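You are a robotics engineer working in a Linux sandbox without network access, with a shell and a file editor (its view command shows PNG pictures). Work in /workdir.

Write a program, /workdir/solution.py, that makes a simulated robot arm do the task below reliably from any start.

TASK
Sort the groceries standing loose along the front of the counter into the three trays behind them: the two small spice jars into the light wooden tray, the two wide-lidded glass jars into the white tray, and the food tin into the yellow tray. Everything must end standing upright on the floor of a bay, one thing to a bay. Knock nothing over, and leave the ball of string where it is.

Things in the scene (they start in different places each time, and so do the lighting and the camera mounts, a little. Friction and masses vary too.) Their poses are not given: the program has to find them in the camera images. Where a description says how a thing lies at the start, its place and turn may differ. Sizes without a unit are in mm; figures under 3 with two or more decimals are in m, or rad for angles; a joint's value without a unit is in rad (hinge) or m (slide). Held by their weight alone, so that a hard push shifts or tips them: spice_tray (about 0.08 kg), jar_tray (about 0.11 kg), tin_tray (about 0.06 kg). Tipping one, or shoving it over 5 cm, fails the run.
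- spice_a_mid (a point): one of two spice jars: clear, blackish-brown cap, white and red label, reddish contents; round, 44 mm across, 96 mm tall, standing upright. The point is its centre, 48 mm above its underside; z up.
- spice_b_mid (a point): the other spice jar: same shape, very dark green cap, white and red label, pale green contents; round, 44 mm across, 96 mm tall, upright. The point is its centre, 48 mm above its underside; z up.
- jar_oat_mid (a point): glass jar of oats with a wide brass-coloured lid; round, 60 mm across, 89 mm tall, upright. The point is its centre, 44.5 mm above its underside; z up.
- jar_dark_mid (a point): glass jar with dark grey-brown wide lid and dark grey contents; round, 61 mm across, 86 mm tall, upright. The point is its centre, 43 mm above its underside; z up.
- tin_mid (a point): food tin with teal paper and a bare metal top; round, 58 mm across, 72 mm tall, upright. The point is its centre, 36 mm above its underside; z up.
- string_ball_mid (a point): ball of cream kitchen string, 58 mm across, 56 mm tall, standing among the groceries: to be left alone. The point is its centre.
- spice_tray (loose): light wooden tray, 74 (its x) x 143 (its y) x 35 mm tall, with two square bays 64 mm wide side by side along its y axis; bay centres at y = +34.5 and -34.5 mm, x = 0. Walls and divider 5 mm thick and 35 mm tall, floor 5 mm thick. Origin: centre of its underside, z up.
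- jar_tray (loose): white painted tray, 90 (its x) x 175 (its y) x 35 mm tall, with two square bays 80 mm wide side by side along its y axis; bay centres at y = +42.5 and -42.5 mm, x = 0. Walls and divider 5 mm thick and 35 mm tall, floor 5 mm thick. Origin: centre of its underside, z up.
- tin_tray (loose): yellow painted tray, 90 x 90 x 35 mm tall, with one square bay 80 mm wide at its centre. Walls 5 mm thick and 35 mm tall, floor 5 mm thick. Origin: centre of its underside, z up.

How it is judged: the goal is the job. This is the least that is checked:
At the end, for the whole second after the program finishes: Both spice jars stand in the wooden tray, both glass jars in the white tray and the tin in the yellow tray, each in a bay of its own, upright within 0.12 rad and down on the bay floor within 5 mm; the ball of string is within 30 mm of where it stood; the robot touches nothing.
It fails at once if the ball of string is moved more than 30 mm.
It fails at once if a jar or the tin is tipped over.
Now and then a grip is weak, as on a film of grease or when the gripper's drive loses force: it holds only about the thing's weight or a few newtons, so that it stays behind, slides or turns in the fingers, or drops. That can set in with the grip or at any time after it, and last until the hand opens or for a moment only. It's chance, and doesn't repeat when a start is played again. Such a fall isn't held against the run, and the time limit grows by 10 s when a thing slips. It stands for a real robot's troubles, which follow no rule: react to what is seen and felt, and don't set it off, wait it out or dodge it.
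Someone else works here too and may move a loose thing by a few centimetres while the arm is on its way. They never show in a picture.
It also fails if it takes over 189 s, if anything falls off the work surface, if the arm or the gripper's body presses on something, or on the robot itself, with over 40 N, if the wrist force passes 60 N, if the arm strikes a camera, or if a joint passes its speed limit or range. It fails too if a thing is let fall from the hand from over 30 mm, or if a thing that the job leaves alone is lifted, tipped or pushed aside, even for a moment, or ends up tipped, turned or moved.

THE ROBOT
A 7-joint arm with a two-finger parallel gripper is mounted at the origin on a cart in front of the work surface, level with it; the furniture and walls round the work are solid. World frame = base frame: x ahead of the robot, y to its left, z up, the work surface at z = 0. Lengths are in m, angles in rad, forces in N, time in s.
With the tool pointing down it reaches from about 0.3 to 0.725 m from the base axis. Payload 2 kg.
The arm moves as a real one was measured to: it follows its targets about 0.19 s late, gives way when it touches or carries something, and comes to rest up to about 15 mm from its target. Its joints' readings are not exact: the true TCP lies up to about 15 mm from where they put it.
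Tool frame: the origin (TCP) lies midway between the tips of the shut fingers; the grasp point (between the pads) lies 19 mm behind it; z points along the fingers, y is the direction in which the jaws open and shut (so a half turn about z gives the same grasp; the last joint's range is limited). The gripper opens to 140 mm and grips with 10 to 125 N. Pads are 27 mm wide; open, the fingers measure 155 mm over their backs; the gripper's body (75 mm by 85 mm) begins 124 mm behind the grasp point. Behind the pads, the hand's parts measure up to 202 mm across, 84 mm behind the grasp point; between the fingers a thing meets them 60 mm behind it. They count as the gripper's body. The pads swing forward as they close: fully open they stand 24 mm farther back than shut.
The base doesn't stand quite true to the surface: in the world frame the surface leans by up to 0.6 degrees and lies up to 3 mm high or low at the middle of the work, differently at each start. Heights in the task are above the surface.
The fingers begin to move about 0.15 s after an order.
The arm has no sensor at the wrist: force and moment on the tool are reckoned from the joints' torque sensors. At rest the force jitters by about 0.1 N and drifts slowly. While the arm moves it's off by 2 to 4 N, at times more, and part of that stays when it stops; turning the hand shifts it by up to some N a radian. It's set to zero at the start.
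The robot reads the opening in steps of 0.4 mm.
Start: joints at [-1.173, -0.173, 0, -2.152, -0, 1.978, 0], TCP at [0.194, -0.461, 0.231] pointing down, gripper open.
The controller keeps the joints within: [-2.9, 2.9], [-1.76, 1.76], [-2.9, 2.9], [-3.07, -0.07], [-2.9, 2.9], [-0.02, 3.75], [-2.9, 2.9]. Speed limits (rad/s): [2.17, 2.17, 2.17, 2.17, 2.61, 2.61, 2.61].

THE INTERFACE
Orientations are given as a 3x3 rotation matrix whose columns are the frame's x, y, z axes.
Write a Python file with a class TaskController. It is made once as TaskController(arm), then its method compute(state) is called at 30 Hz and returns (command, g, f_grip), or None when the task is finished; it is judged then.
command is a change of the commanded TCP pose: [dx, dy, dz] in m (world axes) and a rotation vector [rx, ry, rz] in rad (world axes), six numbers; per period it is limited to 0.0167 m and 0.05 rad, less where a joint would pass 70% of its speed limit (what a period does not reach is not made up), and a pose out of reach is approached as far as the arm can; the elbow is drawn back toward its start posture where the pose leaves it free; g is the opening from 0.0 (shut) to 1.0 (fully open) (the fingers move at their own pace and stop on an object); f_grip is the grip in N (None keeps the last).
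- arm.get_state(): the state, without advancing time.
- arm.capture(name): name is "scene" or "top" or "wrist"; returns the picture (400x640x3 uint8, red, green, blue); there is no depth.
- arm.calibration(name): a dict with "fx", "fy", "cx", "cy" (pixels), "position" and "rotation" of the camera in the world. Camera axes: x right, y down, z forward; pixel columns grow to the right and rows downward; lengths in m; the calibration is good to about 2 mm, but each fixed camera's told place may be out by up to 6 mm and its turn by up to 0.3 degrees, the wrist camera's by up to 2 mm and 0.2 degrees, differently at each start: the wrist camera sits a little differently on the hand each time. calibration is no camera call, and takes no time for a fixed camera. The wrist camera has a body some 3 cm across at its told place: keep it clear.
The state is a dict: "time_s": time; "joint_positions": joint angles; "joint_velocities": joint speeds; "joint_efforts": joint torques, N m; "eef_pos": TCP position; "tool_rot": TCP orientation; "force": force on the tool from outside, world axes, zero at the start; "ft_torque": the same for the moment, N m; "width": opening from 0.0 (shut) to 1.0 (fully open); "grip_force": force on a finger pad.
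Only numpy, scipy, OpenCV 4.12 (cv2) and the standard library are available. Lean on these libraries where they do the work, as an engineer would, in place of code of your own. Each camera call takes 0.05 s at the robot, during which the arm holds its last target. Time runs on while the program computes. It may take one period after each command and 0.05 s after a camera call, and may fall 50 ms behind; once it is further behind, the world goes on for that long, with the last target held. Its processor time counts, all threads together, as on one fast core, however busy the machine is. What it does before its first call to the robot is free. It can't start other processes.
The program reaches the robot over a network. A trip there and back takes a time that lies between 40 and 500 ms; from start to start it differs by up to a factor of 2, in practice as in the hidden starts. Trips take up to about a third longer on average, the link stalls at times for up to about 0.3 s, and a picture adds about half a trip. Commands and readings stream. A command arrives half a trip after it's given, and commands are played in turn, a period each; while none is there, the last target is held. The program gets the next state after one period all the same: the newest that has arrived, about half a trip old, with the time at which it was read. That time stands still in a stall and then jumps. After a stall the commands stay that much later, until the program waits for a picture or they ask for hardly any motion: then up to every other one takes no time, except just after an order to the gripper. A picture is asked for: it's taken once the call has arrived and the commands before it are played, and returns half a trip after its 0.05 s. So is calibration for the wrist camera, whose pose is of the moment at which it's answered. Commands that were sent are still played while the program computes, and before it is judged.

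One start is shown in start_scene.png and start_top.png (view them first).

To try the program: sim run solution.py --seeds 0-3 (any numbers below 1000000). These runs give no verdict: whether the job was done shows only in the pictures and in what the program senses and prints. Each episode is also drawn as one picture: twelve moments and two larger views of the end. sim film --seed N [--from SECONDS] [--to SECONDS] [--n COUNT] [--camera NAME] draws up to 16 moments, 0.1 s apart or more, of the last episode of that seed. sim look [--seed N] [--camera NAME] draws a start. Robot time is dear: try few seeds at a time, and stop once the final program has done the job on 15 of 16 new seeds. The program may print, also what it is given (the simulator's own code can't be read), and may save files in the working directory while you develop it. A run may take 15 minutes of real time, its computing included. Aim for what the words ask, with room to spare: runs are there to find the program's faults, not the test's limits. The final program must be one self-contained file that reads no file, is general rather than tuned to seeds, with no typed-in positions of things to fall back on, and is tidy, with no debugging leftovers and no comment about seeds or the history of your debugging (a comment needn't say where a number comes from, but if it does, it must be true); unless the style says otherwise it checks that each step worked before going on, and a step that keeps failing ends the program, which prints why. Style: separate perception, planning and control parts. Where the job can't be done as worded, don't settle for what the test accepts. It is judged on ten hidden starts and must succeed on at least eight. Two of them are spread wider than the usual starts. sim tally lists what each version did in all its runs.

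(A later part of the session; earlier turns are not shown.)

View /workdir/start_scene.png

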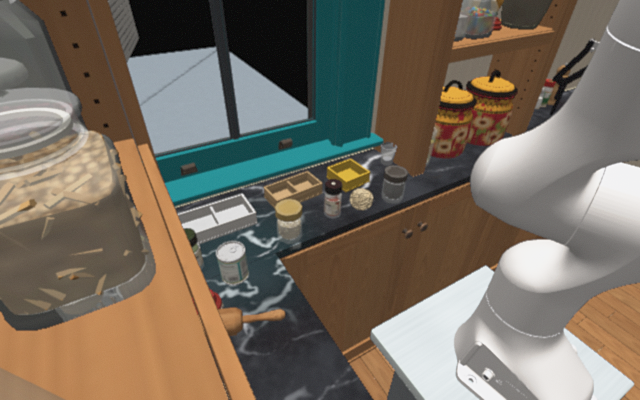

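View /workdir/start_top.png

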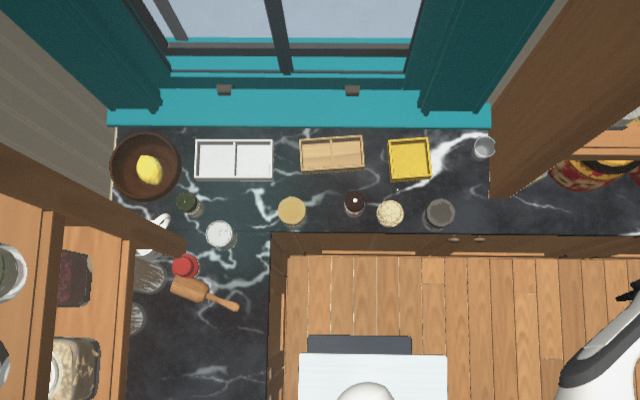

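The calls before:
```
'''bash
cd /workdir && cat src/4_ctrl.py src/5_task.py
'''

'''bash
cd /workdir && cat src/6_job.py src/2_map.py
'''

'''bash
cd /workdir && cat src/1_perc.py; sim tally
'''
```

```text
# ------------------------------------------------------------------------------ control

GRIP_FORCE, HARD_GRIP_FORCE = 45., 110.


class Robot:
    """Moves the hand through poses on the map. Its generators yield one command per period."""

    PERIOD = 1 / 30
    LAG = (.15, .55)         # the arm's readings trail its targets by a time in this range
    TRIM_GAIN = 2.2          # 1/s

    def __init__(self, arm, world):
        self.arm, self.world = arm, world
        self.state = state = arm.get_state()
        self.sent = np.array(state["eef_pos"]), np.array(state["tool_rot"])
        self.pose = np.r_[self.grasp_point(), np.arctan2(self.sent[1][1, 0], self.sent[1][0, 0]), 0.]
        self.trim = np.zeros(3)      # added to the target to cancel sag and joint friction
        self.history = deque([(state["time_s"] - 1., self.pose[:3].copy())], maxlen=60)
        self.stale = 0               # periods since the last fresh reading
        self.trim_from = 0.          # no trimming before this time
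        self.opening, self.grip_force = FULL_OPENING, GRIP_FORCE
        self.lens = arm.calibration("wrist")
        self.mount = (self.sent[1].T @ (self.lens["position"] - self.sent[0]), self.sent[1].T @ self.lens["rotation"])

    def receive(self, state):
        fresh = state["time_s"] > self.state["time_s"]
        if fresh:
            if self.stale > 2:
                self.trim_from = state["time_s"] + .5
            self.state = state
        self.stale = 0 if fresh else self.stale + 1

    def grasp_point(self):
        """The grasp point as the arm reads it."""
        return self.state["eef_pos"] - GRASP_BACK * self.state["tool_rot"][:, 2]

    def frame(self):
        return self.grasp_point(), np.array(self.state["tool_rot"])

    def width(self):
        return self.state["width"] * FULL_OPENING

    def target(self):
        """The pose that the hand is sent to, on the map."""
        return self.pose - np.r_[self.world.offset, 0, 0]

    def top_view(self):
        image, lens = self.arm.capture("top"), self.arm.calibration("top")
        self.state = self.arm.get_state()
        return View(image, lens, lens["position"], lens["rotation"])

    def wrist_view(self):
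        image = self.arm.capture("wrist")
        self.state = self.arm.get_state()
        point, rotation = self.state["eef_pos"], self.state["tool_rot"]
        return View(image, self.lens, point + rotation @ self.mount[0], rotation @ self.mount[1])

    def hide_fingers(self, view):
        (point, rotation), fingers = self.frame(), finger_spheres(self.width())
        view.hide_spheres(point + fingers[:, :3] @ rotation.T, fingers[:, 3])

    def _update_trim(self):
        """Integrate the distance from the stretch of path on which the hand should be by now."""
        now = self.state["time_s"]
        if self.stale or now < self.trim_from:
            return
        times, points = (np.array(column) for column in zip(*self.history))
        moments = now - np.linspace(*self.LAG, 60)
        errors = np.stack([np.interp(moments, times, column) for column in points.T], 1) - self.grasp_point()
        error = errors[np.linalg.norm(errors, axis=1).argmin()]
        error *= max(0., 1 - .0007 / (np.linalg.norm(error) + 1e-9))    # a dead zone, against hunting
        gain = np.interp(np.linalg.norm(errors[-1] - errors[0]), (.03, .1), (self.TRIM_GAIN, self.TRIM_GAIN / 3))
        self.trim = np.clip(self.trim + gain * self.PERIOD * error, -.02, .02)

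    def step(self, pose, trim=True):
        """The command that aims at a pose given in the frame of the arm's readings."""
        self.pose = pose
        self.history.append((self.state["time_s"], pose[:3]))
        if trim:
            self._update_trim()
        rotation = hand_rotation(pose[3], pose[4])
        move = pose[:3] + GRASP_BACK * rotation[:, 2] + self.trim - self.sent[0]
        turn = Rotation.from_matrix(rotation @ self.sent[1].T).as_rotvec()
        move *= .016 / max(np.linalg.norm(move), .016)
        turn *= .048 / max(np.linalg.norm(turn), .048)
        self.sent = self.sent[0] + move, Rotation.from_rotvec(turn).as_matrix() @ self.sent[1]
        return np.r_[move, turn]

    def await_link(self):
        """Hold still while the link stalls, so that no blind commands pile up."""
        while self.stale > 2:
            yield self.step(self.pose)

    def hold(self, seconds, trim=True):
        for _ in range(round(seconds / self.PERIOD)):
            yield self.step(self.pose, trim)

    def follow(self, path, speed, accel=.5, stop=None):
        """Follow map poses with a trapezoid speed; returns False if `stop()` ended it early."""
        path = np.r_[[self.pose], np.asarray(path) + np.r_[self.world.offset, 0, 0]]
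        along = path_length(path)
        done = pace = 0.
        while done < along[-1]:
            yield from self.await_link()
            if stop and stop():
                return False
            pace = min(speed, pace + accel * self.PERIOD, max(np.sqrt(2 * accel * (along[-1] - done)) - .01, .01))
            done += pace * self.PERIOD
            yield self.step(np.array([np.interp(done, along, column) for column in path.T]))
        return True

    def move_z(self, z, speed, stop=None):
        pose = self.target()
        pose[2] = z
        return (yield from self.follow([pose], speed, stop=stop))

    def lower(self, z, speed, stop, slow_for=0.):
        """Go straight down, slowing while the hand is off its line; False if `stop()` ended it.

        Joint friction draws a descending hand toward the base, so the trim is eased outward as it starts.
        """
        reach = np.linalg.norm(self.pose[:2])
        outward = np.r_[self.pose[:2] / reach, 0]
        lacking = max(0., np.interp(reach, (.45, .58), (.003, .0065)) - self.trim @ outward)
        start, goal, pace = self.pose[2], z + self.world.offset[2], .01
        while self.pose[2] > goal:
            yield from self.await_link()
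            if stop():
                return False
            astray = np.linalg.norm(self.grasp_point()[:2] - self.pose[:2])
            limit = speed / 2 if self.pose[2] < goal + slow_for else speed
            pace = min(pace + .1 * self.PERIOD, np.interp(astray, (.002, .005), (limit, .008)))
            if start - self.pose[2] < .01:
                self.trim = self.trim + outward * lacking * pace * self.PERIOD / .01
            yield self.step(np.r_[self.pose[:2], max(goal, self.pose[2] - pace * self.PERIOD), self.pose[3:]])
        return True

    def shift(self, xy, speed, stop=None):
        return (yield from self.follow([self.target() + np.r_[xy, 0, 0, 0]], speed, stop=stop))

    def settle(self, tolerance, timeout=2., stop=None):
        """Wait until the hand rests within `tolerance` of its target; False if `stop()` ended it."""
        recent = deque(maxlen=5)
        for _ in range(round(timeout / self.PERIOD)):
            if stop and stop():
                return False
            if not recent or self.state["time_s"] > recent[-1][0]:
                recent.append((self.state["time_s"], self.grasp_point()))
            still = len(recent) == 5 and np.linalg.norm(recent[-1][1] - recent[0][1]) < tolerance / 3
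            if still and np.linalg.norm(recent[-1][1] - self.pose[:3]) < tolerance:
                break
            yield self.step(self.pose)
        self._resync_rotation()
        return True

    def _resync_rotation(self):
        """The arm does not make up for a turn that its joint speed limits cut short, so ask for it again."""
        resting = np.abs(self.state["joint_velocities"]).max() < .1
        if resting and Rotation.from_matrix(self.state["tool_rot"] @ self.sent[1].T).magnitude() > .08:
            self.sent = self.sent[0], np.array(self.state["tool_rot"])

    def halt(self):
        """Stop pressing down: draw the target back to the height that the hand is at."""
        self.pose = np.r_[self.pose[:2], self.grasp_point()[2], self.pose[3:]]
        self.history.clear()

    def contact_guard(self, limit):
        """A test for whether the upward force on the hand has grown by `limit` since now."""
        base, recent = self.state["force"][2], deque([0.], maxlen=2)

        def touched():
            recent.append(self.state["force"][2] - base)
            return min(recent) > limit
        return touched

    def work_fingers(self, opening, speed=.08):
        """Ease the fingers to an opening, or onto a thing, and wait for them to stop."""
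        start = self.width()
        for value in np.linspace(start, opening, int(abs(opening - start) / speed / self.PERIOD) + 2):
            self.opening = value
            yield self.step(self.pose, trim=False)
        began, widths = self.state["time_s"], deque(maxlen=4)
        while self.state["time_s"] < began + 1.5:
            widths.append(self.width())
            if self.state["time_s"] > began + .4 and len(widths) == 4 and np.ptp(widths) < .0005:
                break
            yield self.step(self.pose, trim=False)


class Grip:
    """A thing in the hand, watched through the pad force and the wrist camera."""

    LOOK_EVERY = .35

    def __init__(self, robot, name, lid):
        self.robot, self.name, self.thing = robot, name, THINGS[name]
        self.frame = robot.frame()       # the hand's pose when it took hold; the lid is kept in this frame
        self.first_lid = self.lid = lid
        self.width = robot.width()
        self.looked_at = robot.state["time_s"]
        self.unseen, self.failed = 0, False

    def underside(self):
        """The centre of the thing's underside, in the frame of the arm's readings."""
        point, rotation = self.robot.frame()
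        return point + rotation @ self.frame[1].T @ (self.lid - (0, 0, self.thing.height) - self.frame[0])

    def hang(self):
        """How far the underside is below the grasp point."""
        return self.frame[0][2] - self.lid[2] + self.thing.height

    def look(self):
        """Find the lid in a new wrist picture; returns the picture with the thing masked out."""
        view = self.robot.wrist_view()
        self.looked_at = self.robot.state["time_s"]
        in_hand = view.moved(self.robot.frame(), self.frame)
        best = fit_lid(in_hand, self.thing, self.lid[:2], self.lid[2], reaches=(.001,))
        if not (best and best.score > .55 and self._in_place(in_hand, best.point)):
            found = [fit_lid(in_hand, self.thing, self.lid[:2], self.lid[2])]
            for drop in (0, .012, .024, .036):
                found += find_lids(in_hand, self.thing, self.first_lid[:2], .015, self.first_lid[2] - drop, 1)
            best = max(filter(None, found), key=lambda s: s.score, default=None)
        if not best or best.score < .4:
            self.unseen += 1
        else:
            self.unseen = 0
            if not self._in_place(in_hand, best.point):
                self.lid, self.failed = best.point, True
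        view.hide_cylinder(self.underside(), self.thing.radius + .003, self.thing.height)
        return view

    def _in_place(self, view, point):
        """Whether a sighting matches the lid; the picture tells less along the line of sight than across it."""
        sight = (self.lid - view.position) / np.linalg.norm(self.lid - view.position)
        along = (point - self.lid) @ sight
        return abs(along) < .008 and np.linalg.norm(point - self.lid - along * sight) < .0014

    def is_gone(self):
        return self.robot.width() < self.width - .005

    def is_failing(self):
        """Whether the grip has shown any sign of failing; once it has, it is not trusted again."""
        if self.unseen > 1 or self.is_gone() or self.robot.state["grip_force"] < .7 * GRIP_FORCE:
            self.failed = True
        return self.failed

    def watch(self):
        """Like is_failing, with a fresh look when one is due."""
        if not self.is_failing() and self.robot.state["time_s"] - self.looked_at > self.LOOK_EVERY:
            self.look()
            if self.unseen:
                self.look()
        return self.is_failing()
```

```text
# ------------------------------------------------------------------------------ the job

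MAX_TRIES = 6


class TaskController:
    def __init__(self, arm):
        self.world = WorldMap()
        self.planner = Planner(self.world)
        self.robot = Robot(arm, self.world)
        self.script = self.run()

    def compute(self, state):
        self.robot.receive(state)
        command = next(self.script, None)
        if command is None:
            return None
        return command, float(np.clip(self.robot.opening / FULL_OPENING, 0, 1)), self.robot.grip_force

    def say(self, text):
        print(f"{self.robot.state['time_s']:6.1f} s  {text}")

    def run(self):
        try:
            yield from self.sort_all()
            self.say("done: all five stand in their bays")
        except StepFailed as failure:
            self.say(f"giving up: {failure}")

    def all_sorted(self):
        return all(map(self.world.is_sorted, GROCERIES))

    def sort_all(self):
        """Move one thing after another until a top picture shows them all in their bays."""
        tries = dict.fromkeys(GROCERIES, 0)
        self.survey()
        while not self.all_sorted():
            name, bay = self.planner.choose_job(self.robot.target())
            tries[name] += 1
            if tries[name] > MAX_TRIES:
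                raise StepFailed(f"{MAX_TRIES} tries did not get the {name} into its tray")
            try:
                grip = yield from self.pick(name, bay)
                yield from self.deliver(grip, bay)
            except StepFailed as failure:
                self.say(str(failure))
            in_sight = yield from self.withdraw(name)
            if in_sight and self.world.is_sorted(name):
                self.say(f"the {name} stands in the {THINGS[name].tray}")
            if not in_sight or self.all_sorted():
                yield from self.travel(PARK)
                yield from self.robot.settle(.02)
                self.survey()

    def survey(self):
        for _ in range(3):
            missing = self.world.survey(self.robot.top_view())
            if not missing:
                return
        raise StepFailed(f"cannot find standing: {', '.join(missing)}")

    def travel(self, pose):
        path = self.planner.transit(self.robot.target(), np.array(pose), self.robot.opening)
        yield from self.robot.follow(path, .28)

    def look(self, focus, grip=None):
        """Update the map round the hand; returns the sighting of `focus`, or None."""
        view = grip.look() if grip else self.robot.wrist_view()
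        self.robot.hide_fingers(view)
        return self.world.refresh(view, self.robot.target()[:2], focus, grip and grip.name).get(focus)

    def sees_standing(self, name):
        """Look whether the thing's lid is at the height that it has when it stands on the floor."""
        sighting = self.look(name)
        level = THINGS[name].height + self.world.floor_under(name) + self.world.offset[2]
        return bool(sighting) and abs(sighting.point[2] - level) < .012

    def withdraw(self, name):
        """Let go and rise; returns whether the thing is then seen standing."""
        robot, opening = self.robot, 2 * THINGS[name].radius + RELEASE_SPARE
        robot.grip_force = GRIP_FORCE
        if robot.opening < opening:
            yield from robot.work_fingers(opening)
        yield from robot.move_z(max(TRAVEL_Z, robot.target()[2]), .1)
        yield from robot.settle(.012)
        return self.sees_standing(name)

    def pick(self, name, bay):
        """Take hold of a thing; returns the Grip."""
        robot, world, thing = self.robot, self.world, THINGS[name]
        yield from self.hover_over(name, bay)
        floor, touched = world.floor_under(name), robot.contact_guard(6.)
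        above = np.r_[world.things[name], thing.height + floor + .035, robot.pose[3:]]
        if not ((yield from robot.follow([above], .07, stop=touched))
                and (yield from robot.lower(grasp_height(thing) + floor, .06, touched))
                and (yield from robot.settle(.003, stop=touched))):
            robot.halt()
            raise StepFailed(f"touched something on the way down to the {name}")
        for _ in range(3):
            yield from self.centre_fingers(name)
            yield from robot.work_fingers(2 * thing.radius - .011)
            if abs(robot.width() - 2 * thing.radius) > .006:
                raise StepFailed(f"the fingers did not close on the {name}")
            grip = Grip(robot, name, self.lid_between_fingers(name))
            if not grip.is_failing():
                return grip
            self.say(f"the grip on the {name} is weak: gripping again")
            yield from robot.work_fingers(2 * thing.radius + JAW_SPARE)
        raise StepFailed(f"cannot get a firm grip on the {name}")

    def centre_fingers(self, name):
        for _ in range(2):
            lid = self.lid_between_fingers(name)[:2]
            if np.linalg.norm(lid - self.robot.grasp_point()[:2]) < .0035:
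                return
            yield from self.robot.shift(lid - self.robot.pose[:2], .03)
            yield from self.robot.settle(.0025)

    def hover_over(self, name, bay):
        """Bring the hand above a thing, planning again if it or its neighbours have been moved."""
        robot, world, thing = self.robot, self.world, THINGS[name]
        robot.opening = 2 * thing.radius + JAW_SPARE
        for _ in range(4):
            _, room, yaw, tilt = self.planner.choose_grasp(name, world.bay_centres(thing.tray)[bay], robot.pose[3])
            if room < LEAST_CLEARANCE:
                raise StepFailed(f"no room for the hand round the {name}")
            yield from self.travel([*world.things[name], TRAVEL_Z, yaw, tilt])
            yield from robot.settle(.01)
            if not (self.sees_standing(name) or self.sees_standing(name)):
                raise StepFailed(f"the {name} does not stand where it was seen")
            room_now = self.planner.pick_room(name, tilt)[np.abs(YAWS - yaw).argmin()]
            if np.linalg.norm(world.things[name] - robot.target()[:2]) < .02 and room_now > min(room - .004, .01):
                return
        raise StepFailed(f"cannot get above the {name}")

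    def lid_between_fingers(self, name):
        thing, world = THINGS[name], self.world
        level = thing.height + world.floor_under(name) + world.offset[2]
        for _ in range(2):
            view, xy = self.robot.wrist_view(), self.robot.grasp_point()[:2]
            found = filter(None, [fit_lid(view, thing, xy, level), *find_lids(view, thing, xy, .02, level)])
            best = max(found, key=lambda s: s.score, default=None)
            if best and best.score > .4:
                return best.point
        raise StepFailed(f"the {name} is not between the fingers")

    def deliver(self, grip, bay):
        """Take the thing to its bay; if the grip fails or the way is barred, stand it somewhere near."""
        def bay_centre():
            return self.world.bay_centres(grip.thing.tray)[bay]

        try:
            if self.robot.pose[4] > max(TILTS) + .01:
                yield from self.stage(grip, bay_centre())
            else:
                yield from self.carry(grip, bay_centre)
                yield from self.insert(grip, bay_centre)
        except StepFailed:
            yield from self.put_down(grip)
            raise
        finally:
            self.world.things[grip.name] = grip.underside()[:2] - self.world.offset[:2]

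    @staticmethod
    def check(grip):
        if grip.is_failing():
            raise StepFailed(f"the grip on the {grip.name} failed")

    def stage(self, grip, target):
        """Stand a thing that was fetched out of a corner in the open, to be gripped again from above."""
        place = self.planner.staging_place(grip.name, self.robot.target(), target)
        yield from self.carry(grip, lambda: place)
        yield from self.robot.settle(.008, .6, grip.is_failing)
        if not (yield from self.stand(grip, 0.)):
            raise StepFailed(f"the {grip.name} did not go down onto the counter")
        self.say(f"the {grip.name} is out of its corner")

    def carry(self, grip, goal):
        """Lift the thing and take it to above `goal()`, in legs with a look round between them."""
        robot, name = self.robot, grip.name
        self.check(grip)
        yield from robot.move_z(robot.target()[2] + .018, .06, grip.is_failing)
        for _ in range(12):
            yield from robot.settle(.03, .3, grip.is_failing)
            self.check(grip)
            self.look(None, grip)
            self.check(grip)
            path = self.planner.carry(name, robot.target(), goal(), grip.hang())
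            if path[0, 2] > robot.target()[2] + .003:
                yield from robot.move_z(path[0, 2], .08, grip.is_failing)
                yield from robot.hold(.15)
                self.check(grip)
            bare = self.planner.height_to_clear(name, path[:, :2], .003) == 0
            along = path_length(path[:, :2])
            stops = np.flatnonzero(bare & (along > .16) & (along < along[-1] - .08))

            def stop():
                # A picture holds the arm up, so few are taken where a falling thing would land badly.
                over_bare = bare[np.linalg.norm(path[:, :2] - robot.target()[:2], axis=1).argmin()]
                overdue = robot.state["time_s"] - grip.looked_at > 2.5 * grip.LOOK_EVERY
                return grip.watch() if over_bare or overdue else grip.is_failing()

            yield from robot.follow(path[:stops[0]] if len(stops) else path, .15, stop=stop)
            if not len(stops):
                return
        raise StepFailed(f"the {name} does not get to where it should go")

    def insert(self, grip, bay_centre):
        """Line the thing up just above its bay and lower it to the floor."""
        robot, world, tray = self.robot, self.world, grip.thing.tray
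        for _ in range(6):
            yield from robot.settle(.005, 1., grip.is_failing)
            self.check(grip)
            seen = self.look(tray, grip) or self.look(tray, grip)
            self.check(grip)
            if not seen:
                raise StepFailed(f"cannot see the {tray}")
            miss = bay_centre() + world.offset[:2] - grip.underside()[:2]
            if np.linalg.norm(miss) > .015:
                yield from self.carry(grip, bay_centre)
                continue
            aim = np.r_[robot.grasp_point()[:2] + miss - world.offset[:2], robot.target()[2:]]
            if aim[2] > RIM_HEIGHT + grip.hang() + .011 or np.linalg.norm(miss) > .004:
                aim[2] = RIM_HEIGHT + grip.hang() + .008
                yield from robot.follow([aim], .03, stop=grip.is_failing)
                continue
            yield from robot.follow([aim], .03)
            if (yield from self.stand(grip, BAY_FLOOR)):
                return
            self.say(f"the {grip.name} did not go down into its bay")
            yield from robot.move_z(RIM_HEIGHT + grip.hang() + CARRY_GAP, .05)
        raise StepFailed(f"cannot line up the {grip.name} with its bay")

    def stand(self, grip, floor):
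        """Lower the thing until it touches; returns whether it is then down on the floor."""
        robot, touched = self.robot, self.robot.contact_guard(4.)
        if (yield from robot.lower(floor + grip.hang() - .007, .04, touched, slow_for=.013)):
            yield from robot.settle(.002, .4, touched)
        robot.halt()
        yield from robot.hold(.1, trim=False)
        grip.look()
        return grip.is_gone() or grip.underside()[2] - self.world.offset[2] < floor + .009

    def put_down(self, grip):
        """Squeeze, and stand the thing on the nearest free spot."""
        robot, world = self.robot, self.world
        robot.grip_force = HARD_GRIP_FORCE
        for attempt in range(3):
            if grip.is_gone():
                return
            use_bays = grip.failed and attempt == 0      # unchecked by the camera, so only when it is urgent
            here = robot.pose[:2] + (grip.underside() - robot.grasp_point())[:2] - world.offset[:2]
            place, floor = here, BAY_FLOOR if world.bay_at(here) else 0.
            if robot.target()[2] - grip.hang() > floor + .02:
                place, floor = self.planner.nearest_landing(grip.name, here, robot.target(), use_bays)
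            if np.linalg.norm(place - here) > .005:
                top = self.planner.height_to_clear(grip.name, np.linspace(here, place, 12), .002).max()
                if robot.target()[2] - grip.hang() < top + .006:
                    yield from robot.move_z(top + .006 + grip.hang(), .04, grip.is_gone)
                yield from robot.shift(place - here, .06, grip.is_gone)
                yield from robot.settle(.005, .6, grip.is_gone)
            if not floor and robot.target()[2] > grip.hang() + .012:
                yield from robot.move_z(grip.hang() + .012, .1, grip.is_gone)
            if grip.is_gone() or (yield from self.stand(grip, floor)):
                return
            self.look(None, grip)
def assign_lids(candidates, view, lift=0.):
    """Pick at most one candidate per thing, the best in all, so that no two overlap."""
    names = list(candidates)
    options = [[(s, view.slide(s.point, THINGS[n].lid_height + lift)[:2]) for s in candidates[n]] + [(None, None)]
               for n in names]
    for choice in sorted(product(*options), key=lambda c: -sum(s.score for s, _ in c if s)):
        places = [xy for s, xy in choice if s]
        if all(np.linalg.norm(a - b) > .035 for a, b in combinations(places, 2)):
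            return {n: s for n, (s, _) in zip(names, choice) if s}


class WorldMap:
    """Where the things and trays stand, and how the arm's readings are offset from that."""

    def __init__(self):
        self.things = {}             # name: xy
        self.trays = {}              # name: (xy, yaw)
        self.offset = np.zeros(3)    # arm's reading less map position, near the last wrist picture

    def bay_centres(self, tray):
        xy, yaw = self.trays[tray]
        return [xy + turn2d(yaw) @ (0, y) for y in TRAYS[tray].bays]

    def bay_at(self, xy):
        """(tray, bay number) of the bay that holds this place, or None."""
        for tray, (_, yaw) in self.trays.items():
            for number, centre in enumerate(self.bay_centres(tray)):
                if np.abs((xy - centre) @ turn2d(yaw)).max() < TRAYS[tray].bay_width / 2:
                    return tray, number
        return None

    def floor_under(self, name):
        return BAY_FLOOR if self.bay_at(self.things[name]) else 0.

    def is_sorted(self, name):
        bay = name in self.things and self.bay_at(self.things[name])
        if not bay or bay[0] != THINGS[name].tray:
            return False
        astray = (self.things[name] - self.bay_centres(bay[0])[bay[1]]) @ turn2d(self.trays[bay[0]][1])
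        return np.abs(astray).max() < TRAYS[bay[0]].bay_width / 2 - THINGS[name].radius + .005

    def free_bays(self, name):
        taken = {self.bay_at(xy) for other, xy in self.things.items() if other != name}
        tray = THINGS[name].tray
        return [number for number in range(len(TRAYS[tray].bays)) if (tray, number) not in taken]

    def _lid(self, name):
        return np.r_[self.things[name], THINGS[name].lid_height + self.floor_under(name)]

    def survey(self, view):
        """Find everything afresh in a top picture; returns the names of what is missing."""
        candidates = {}
        for name, thing in THINGS.items():
            found = find_lids(view, thing, WORK_CENTRE, WORK_HALF, thing.lid_height, 4)
            if name in self.things:      # favour the place where it was last known to be
                for sighting in find_lids(view, thing, self.things[name], .015, thing.lid_height, 1):
                    sighting.score *= 1.5
                    found.append(sighting)
            found = [s for s in found if s.score > .35 and is_open_counter(view.slide(s.point, thing.lid_height)[:2])]
            candidates[name] = sorted(found, key=lambda s: -s.score)[:3]
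        self.things, self.trays = {}, {}
        for name, sighting in assign_lids(candidates, view).items():
            lid = view.slide(sighting.point, THINGS[name].lid_height)
            view.hide_cylinder(lid, THINGS[name].radius, -lid[2])
            self.things[name] = lid[:2]
        for name, tray in TRAYS.items():
            found = find_tray(view, tray, WORK_CENTRE, WORK_HALF, RIM_HEIGHT, np.arange(-.6, .61, .15))
            if found and found.score > .3:
                self.trays[name] = view.slide(found.point, RIM_HEIGHT)[:2], found.yaw
        return [name for name in (*THINGS, *TRAYS) if name not in self.things and name not in self.trays]

    def refresh(self, view, around, focus, held=None):
        """Update what stands near a place from a wrist picture; returns the sightings by name.

        `focus` names what the hand is about to work on: that is accepted when partly hidden.
        """
        def is_near(xy):
            return np.linalg.norm(xy - around) < .22

        def is_good(name, sighting):
            if not sighting:
                return False
            expected = np.linalg.norm(sighting.point - self.offset - mapped[name]) < .012
            return (sighting.score > (.45 if name == focus and expected else .6)
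                    and sighting.seen > (.2 if name == focus else .6))

        shift, lift = self.offset[:2], self.offset[2]
        mapped = {name: self._lid(name) for name, xy in self.things.items() if name != held and is_near(xy)}
        candidates = {}
        for name, lid in mapped.items():
            found = find_lids(view, THINGS[name], lid[:2] + shift, .06, lid[2] + lift)
            candidates[name] = [s for s in found
                                if is_good(name, s) and is_open_counter(view.slide(s.point, lid[2] + lift)[:2] - shift)]
        sightings = assign_lids(candidates, view, lift)
        for name in set(mapped) & set(GROCERIES):
            lid = sightings[name].point if name in sightings else mapped[name] + self.offset
            view.hide_cylinder(lid, THINGS[name].radius + .001, -THINGS[name].height)
        for name, (xy, yaw) in self.trays.items():
            if is_near(xy):
                mapped[name] = np.r_[xy, RIM_HEIGHT]
                yaws = yaw + np.arange(-.24, .25, .12)
                found = find_tray(view, TRAYS[name], xy + shift, .06, RIM_HEIGHT + lift, yaws)
                if is_good(name, found):
                    sightings[name] = found
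        self._absorb(view, sightings, mapped, around, focus)
        return sightings

    def _absorb(self, view, sightings, mapped, around, focus):
        """Put what the sightings agree on into the offset, and what has moved into the map."""
        errors, weights = [self.offset], [.05]
        for name, sighting in sightings.items():
            error = sighting.point - mapped[name]
            if name != "string" and np.abs(error - self.offset).max() < .025:
                errors.append(error)
                weights.append(sighting.seen / (1 + (np.linalg.norm(mapped[name][:2] - around) / .08) ** 2))
        errors = np.array(errors)
        agree = np.linalg.norm(errors - np.median(errors, 0), axis=1) < .012
        if agree.any():
            self.offset = np.average(errors[agree], 0, np.array(weights)[agree])
        for name, sighting in sightings.items():
            level = mapped[name][2] + self.offset[2]
            z = (level + sighting.point[2]) / 2 if name == focus else level
            xy = view.slide(sighting.point, z)[:2] - self.offset[:2]
            if name == focus or np.linalg.norm(xy - mapped[name][:2]) > .01:
                if name in TRAYS:
                    self.trays[name] = xy, sighting.yaw
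                else:
                    self.things[name] = xy
```

```text
# --------------------------------------------------------------------------- perception

class View:
    """A picture with its camera pose and a mask of the pixels that nothing known hides."""

    def __init__(self, image, lens, position, rotation):
        self.lab = cv2.cvtColor(image.astype(np.float32) / 255, cv2.COLOR_RGB2Lab)
        self.focal = np.array([lens["fx"], lens["fy"]])
        self.centre = np.array([lens["cx"], lens["cy"]])
        self.position, self.rotation = np.array(position), np.array(rotation)
        self.clear = np.ones(image.shape[:2], np.uint8)

    def moved(self, source, target):
        """The same picture, posed as if the frame `source` had been at `target`; frames are (point, rotation)."""
        view, turn = copy(self), target[1] @ source[1].T
        view.position, view.rotation = target[0] + turn @ (self.position - source[0]), turn @ self.rotation
        return view

    def project(self, points):
        local = (points - self.position) @ self.rotation
        return local[..., :2] / np.maximum(local[..., 2:], .01) * self.focal + self.centre

    def slide(self, point, z):
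        """The point at height z on the line of sight through `point`."""
        sight = point - self.position
        return self.position + sight * (z - self.position[2]) / sight[2]

    def hide_spheres(self, centres, radii):
        depth = (centres - self.position) @ self.rotation[:, 2]
        for pixel, radius, d in zip(self.project(centres), radii, depth):
            if d > .05:
                size = int(self.focal[0] * radius / d) + 2
                cv2.circle(self.clear, pixel.round().astype(int).tolist(), size, 0, -1)

    def hide_cylinder(self, base, radius, height):
        ring = np.c_[radius * compass(16), np.zeros(16)] + base
        pixels = self.project(np.r_[ring, ring + (0, 0, height)]).clip(-3000, 3000)
        cv2.fillConvexPoly(self.clear, cv2.convexHull(pixels.round().astype(np.int32)), 0)

    def sample(self, xy, z):
        """Colours, and whether they can be seen, at a 2D array of places on the level z."""
        points = np.concatenate([xy, np.full(xy.shape[:-1] + (1,), z)], -1)
        pixels = self.project(points).astype(np.float32)
        return (cv2.remap(self.lab, pixels, None, cv2.INTER_LINEAR),
                cv2.remap(self.clear, pixels, None, cv2.INTER_NEAREST) > 0)


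@dataclass
class Sighting:
    point: np.ndarray    # centre of the lid or rim, its height taken from its apparent size
    yaw: float
    score: float         # 0 to 1: how well outline and colour fit
    seen: float          # share of the outline that is in view


def compass(count):
    angles = np.arange(count) * 2 * np.pi / count
    return np.c_[np.cos(angles), np.sin(angles)]


def grid(half, step):
    nx, ny = np.ceil(np.broadcast_to(half, 2) / step).astype(int)
    return step * np.stack(np.mgrid[-nx:nx + 1, -ny:ny + 1], -1)


def likeness(lab, kind):
    error = (lab - np.float32(kind.colour)) / np.float32(kind.spread)
    return np.exp(-.5 * np.einsum("...i,...i", error, error))


def contrast_map(match, visible, inside, outside):
    """Mean match under the `inside` stencil less that under `outside`, at every place."""
    means = []
    for stencil in (inside, outside):
        stencil = (stencil / stencil.sum()).astype(np.float32)
        total, weight = (cv2.filter2D(a.astype(np.float32), -1, stencil, borderType=cv2.BORDER_CONSTANT)
                         for a in (match * visible, visible))
        means.append(total / np.maximum(weight, .35))
    return means[0] - means[1]


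def trace_outline(view, points, normals, z, reach):
    """How far out along each normal the colour found just inside the outline ends.

    Returns these distances, whether each is a clear edge, whether it is in view, and the colour.
    """
    pixel = np.linalg.norm(view.position - (*points.mean(0), z)) / view.focal[0]
    step = pixel / 3
    count = int((reach + 2 * pixel) / step)
    along = np.arange(-count, count + 1) * step
    lab, visible = view.sample(points[:, None] + along[:, None] * normals[:, None], z)
    visible = visible.all(1)
    if visible.sum() < 6:
        return np.zeros(len(points)), np.zeros_like(visible), visible, None
    colour = np.median(lab[visible][:, np.abs(along + .0025) < .0012].reshape(-1, 3), 0)
    unlike = np.linalg.norm(lab - colour, axis=2) * np.clip(60 / (colour[0] + 5), 1, 2.5)
    unlike = ndimage.grey_opening(unlike, (1, 7))    # drops thin lines, such as the tin's seam
    rise = ndimage.gaussian_filter1d(unlike, 1.5, axis=1, order=1) * 3
    before = np.roll(unlike, 5, axis=1)
    merit = np.minimum(rise, 6 + .05 * rise) / (1 + (before / 15) ** 2) * (np.abs(along) <= reach)
    best = merit.argmax(1)
    rows = np.arange(len(points))
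    near = np.clip(best[:, None] + np.arange(-3, 4), 0, len(along) - 1)
    weight = np.maximum(rise[rows[:, None], near], 0) ** 2 + 1e-9
    distance = (weight * along[near]).sum(1) / weight.sum(1)
    return distance, visible & (merit[rows, best] > 1.5), visible, colour


def fit_outline(view, kind, points, normals, xy, yaw, z, turns, reaches=(.004, .003, .002, .002)):
    """Fit place, turn and apparent size of a level outline to the edges near it."""
    centre = np.r_[xy, z]
    for reach in reaches:
        size_stiffness = .1 if reach > .003 else 2e-4     # the first, wide pass trusts the given height
        turn = turn2d(yaw).T
        p, n = points @ turn, normals @ turn
        distance, sharp, visible, colour = trace_outline(view, p + centre[:2], n, centre[2], reach)
        if sharp.sum() < .15 * len(p):
            return None
        lever = (p[:, 0] * n[:, 1] - p[:, 1] * n[:, 0]) * turns
        design = np.c_[n, lever, (p * n).sum(1)]
        solution, weight = np.zeros(4), sharp * 1.
        for scale in (.002, .0015, .001, .0007, .0007):
            normal = design.T @ (design * weight[:, None]) + np.diag([1e-2, 1e-2, 1e-5, size_stiffness])
            solution = np.linalg.solve(normal, design.T @ (weight * distance))
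            residual = distance - design @ solution
            weight = sharp / (1 + (residual / scale) ** 2) ** 2
        centre = view.position + (centre + np.r_[solution[:2], 0] - view.position) / (1 + solution[3])
        yaw += solution[2]
    fits = sharp & (np.abs(residual) < .0013)
    if np.linalg.eigvalsh(n[fits].T @ n[fits])[0] < 4:    # nothing pins it down in one direction
        return None
    return Sighting(centre, yaw, fits.sum() / visible.sum() * likeness(colour, kind) ** .25, visible.mean())


def fit_lid(view, thing, xy, z, **options):
    ring = compass(60)
    return fit_outline(view, thing, thing.lid_radius * ring, ring, xy, 0., z, turns=False, **options)


def find_lids(view, thing, xy, half, z, count=2):
    """The best candidates for a thing's lid at about height z, within `half` of xy."""
    step, radius = .002, thing.lid_radius
    places = grid(half + radius + .006, step) + xy
    lab, visible = view.sample(places, z)
    stencil = np.linalg.norm(grid(radius + .006, step), axis=2)
    contrast = contrast_map(likeness(lab, thing), visible, (stencil < radius) & (stencil > .3 * radius),
                            (stencil > radius + .001) & (stencil < radius + .006))
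    contrast[(np.abs(places - xy) > half).any(2)] = 0
    found = []
    for _ in range(count):
        peak = np.unravel_index(contrast.argmax(), contrast.shape)
        if contrast[peak] < .08:
            break
        sighting = fit_lid(view, thing, places[peak], z)
        if sighting and abs(sighting.point[2] - z) < .2 * (view.position[2] - z):
            sighting.score *= min(1., contrast[peak] / .4) ** .5
            found.append(sighting)
        contrast[np.linalg.norm(places - places[peak], axis=2) < radius] = 0
    return sorted(found, key=lambda s: -s.score)


def lit_likeness(lab, tray):
    """Likeness that favours a tray's rim and floor over its shaded walls, however bright the light."""
    match = np.minimum(2.5 * likeness(lab, tray), 1) * (lab[..., 0] / 100) ** 4
    return match / max(np.percentile(match, 99.7), .15)


def tray_resemblance(view, tray, sighting):
    """Correlation of the picture with a tray whose rim and floor are lit and whose walls are shaded."""
    corner, turn = np.array(tray.size) / 2, turn2d(sighting.yaw)
    local = grid(corner + .03, .002)
    lab, visible = view.sample(local @ turn.T + sighting.point[:2], sighting.point[2])
    eye = view.position - sighting.point

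    def below(depth):
        return local + (local - eye[:2] @ turn) * depth / eye[2]

    outline = np.min([box_distance(below(depth), -corner, corner) for depth in np.linspace(0, RIM_HEIGHT, 4)], 0)
    lit = (np.abs(local) < corner).all(2)
    for y in tray.bays:
        in_bay = [np.abs(p - (0, y)).max(2) < tray.bay_width / 2 for p in (local, below(RIM_HEIGHT - BAY_FLOOR))]
        lit &= ~in_bay[0] | in_bay[1]
    visible &= outline < .012
    a, b = (v[visible] - v[visible].mean() for v in (lit_likeness(lab, tray), .7 * lit + .3 * (outline < 0)))
    return max(0., a @ b / np.sqrt((a @ a) * (b @ b) + 1e-9))


def find_tray(view, tray, xy, half, z, yaws):
    """The best fit of a tray's rim at about height z, within `half` of xy, or None."""
    step, corner = .002, np.array(tray.size) / 2
    extent = np.linalg.norm(corner) + .006
    places = grid(half + extent, step) + xy
    lab, visible = view.sample(places, z)
    match, stencil, contrast = lit_likeness(lab, tray), grid(extent, step), []
    for yaw in yaws:
        beyond = (np.abs(stencil @ turn2d(yaw)) - corner).max(2)
        rim, surround = (beyond < 0) & (beyond > -WALL), (beyond > .001) & (beyond < .008)
        contrast.append(contrast_map(match, visible, rim, surround))
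    best_yaw, contrast = np.argmax(contrast, 0), np.max(contrast, 0)
    contrast[(np.abs(places - xy) > half).any(2)] = 0
    points, normals = [], []
    for normal in np.round(compass(4)):
        side = normal[::-1]
        length = abs(side @ corner) - .005
        for s in np.arange(-length, length, .004):
            points.append(normal * corner + s * side)
            normals.append(normal)
    starts = [(xy, np.median(yaws))]
    for _ in range(4):
        peak = np.unravel_index(contrast.argmax(), contrast.shape)
        if contrast[peak] > .1:
            starts.append((places[peak], yaws[best_yaw[peak]]))
        contrast[np.linalg.norm(places - places[peak], axis=2) < .007] = 0
    fits = [fit_outline(view, tray, np.array(points), np.array(normals), *start, z, turns=True) for start in starts]
    found = [sighting for sighting in fits if sighting]
    for sighting in found:
        sighting.score *= tray_resemblance(view, tray, sighting)
    return max(found, key=lambda s: s.score, default=None)


version 1, probe.py: 1 runs, on seeds 0; peak wrist force 0 N, highest fall 0 mm, largest shift of a thing to be left alone 1 mm
version 2, probe2.py: 1 runs, on seeds 0; peak wrist force 2 N, highest fall 0 mm, largest shift of a thing to be left alone 1 mm
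version 3, dev.py: 2 runs, on seeds 0-1; peak wrist force 6 N, highest fall 29 mm, largest shift of a thing to be left alone 1 mm
version 4, dev.py: 4 runs, on seeds 2-5; peak wrist force 5 N, highest fall 0 mm, largest shift of a thing to be left alone 1 mm
version 5, dev.py: 4 runs, on seeds 2-5; peak wrist force 6 N, highest fall 0 mm, largest shift of a thing to be left alone 1 mm
version 6, dev.py: 6 runs, on seeds 6-11; peak wrist force 7 N, highest fall 10 mm, largest shift of a thing to be left alone 1 mm
version 7, dev.py: 8 runs, on seeds 12-19; peak wrist force 50 N, highest fall 0 mm, largest shift of a thing to be left alone 1 mm
version 8, dev2.py: 4 runs, on seeds 20-23; peak wrist force 7 N, highest fall 0 mm, largest shift of a thing to be left alone 1 mm
version 9, dev2.py: 4 runs, on seeds 20-23; peak wrist force 7 N, highest fall 918 mm, largest shift of a thing to be left alone 14 mm
version 10, solution.py: 8 runs, on seeds 100-107; peak wrist force 8 N, highest fall 1 mm, largest shift of a thing to be left alone 1 mm
version 11, dev.py: 1 runs, on seeds 102; peak wrist force 8 N, highest fall 3 mm, largest shift of a thing to be left alone 1 mm
The program as it stands hasn't run.
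```

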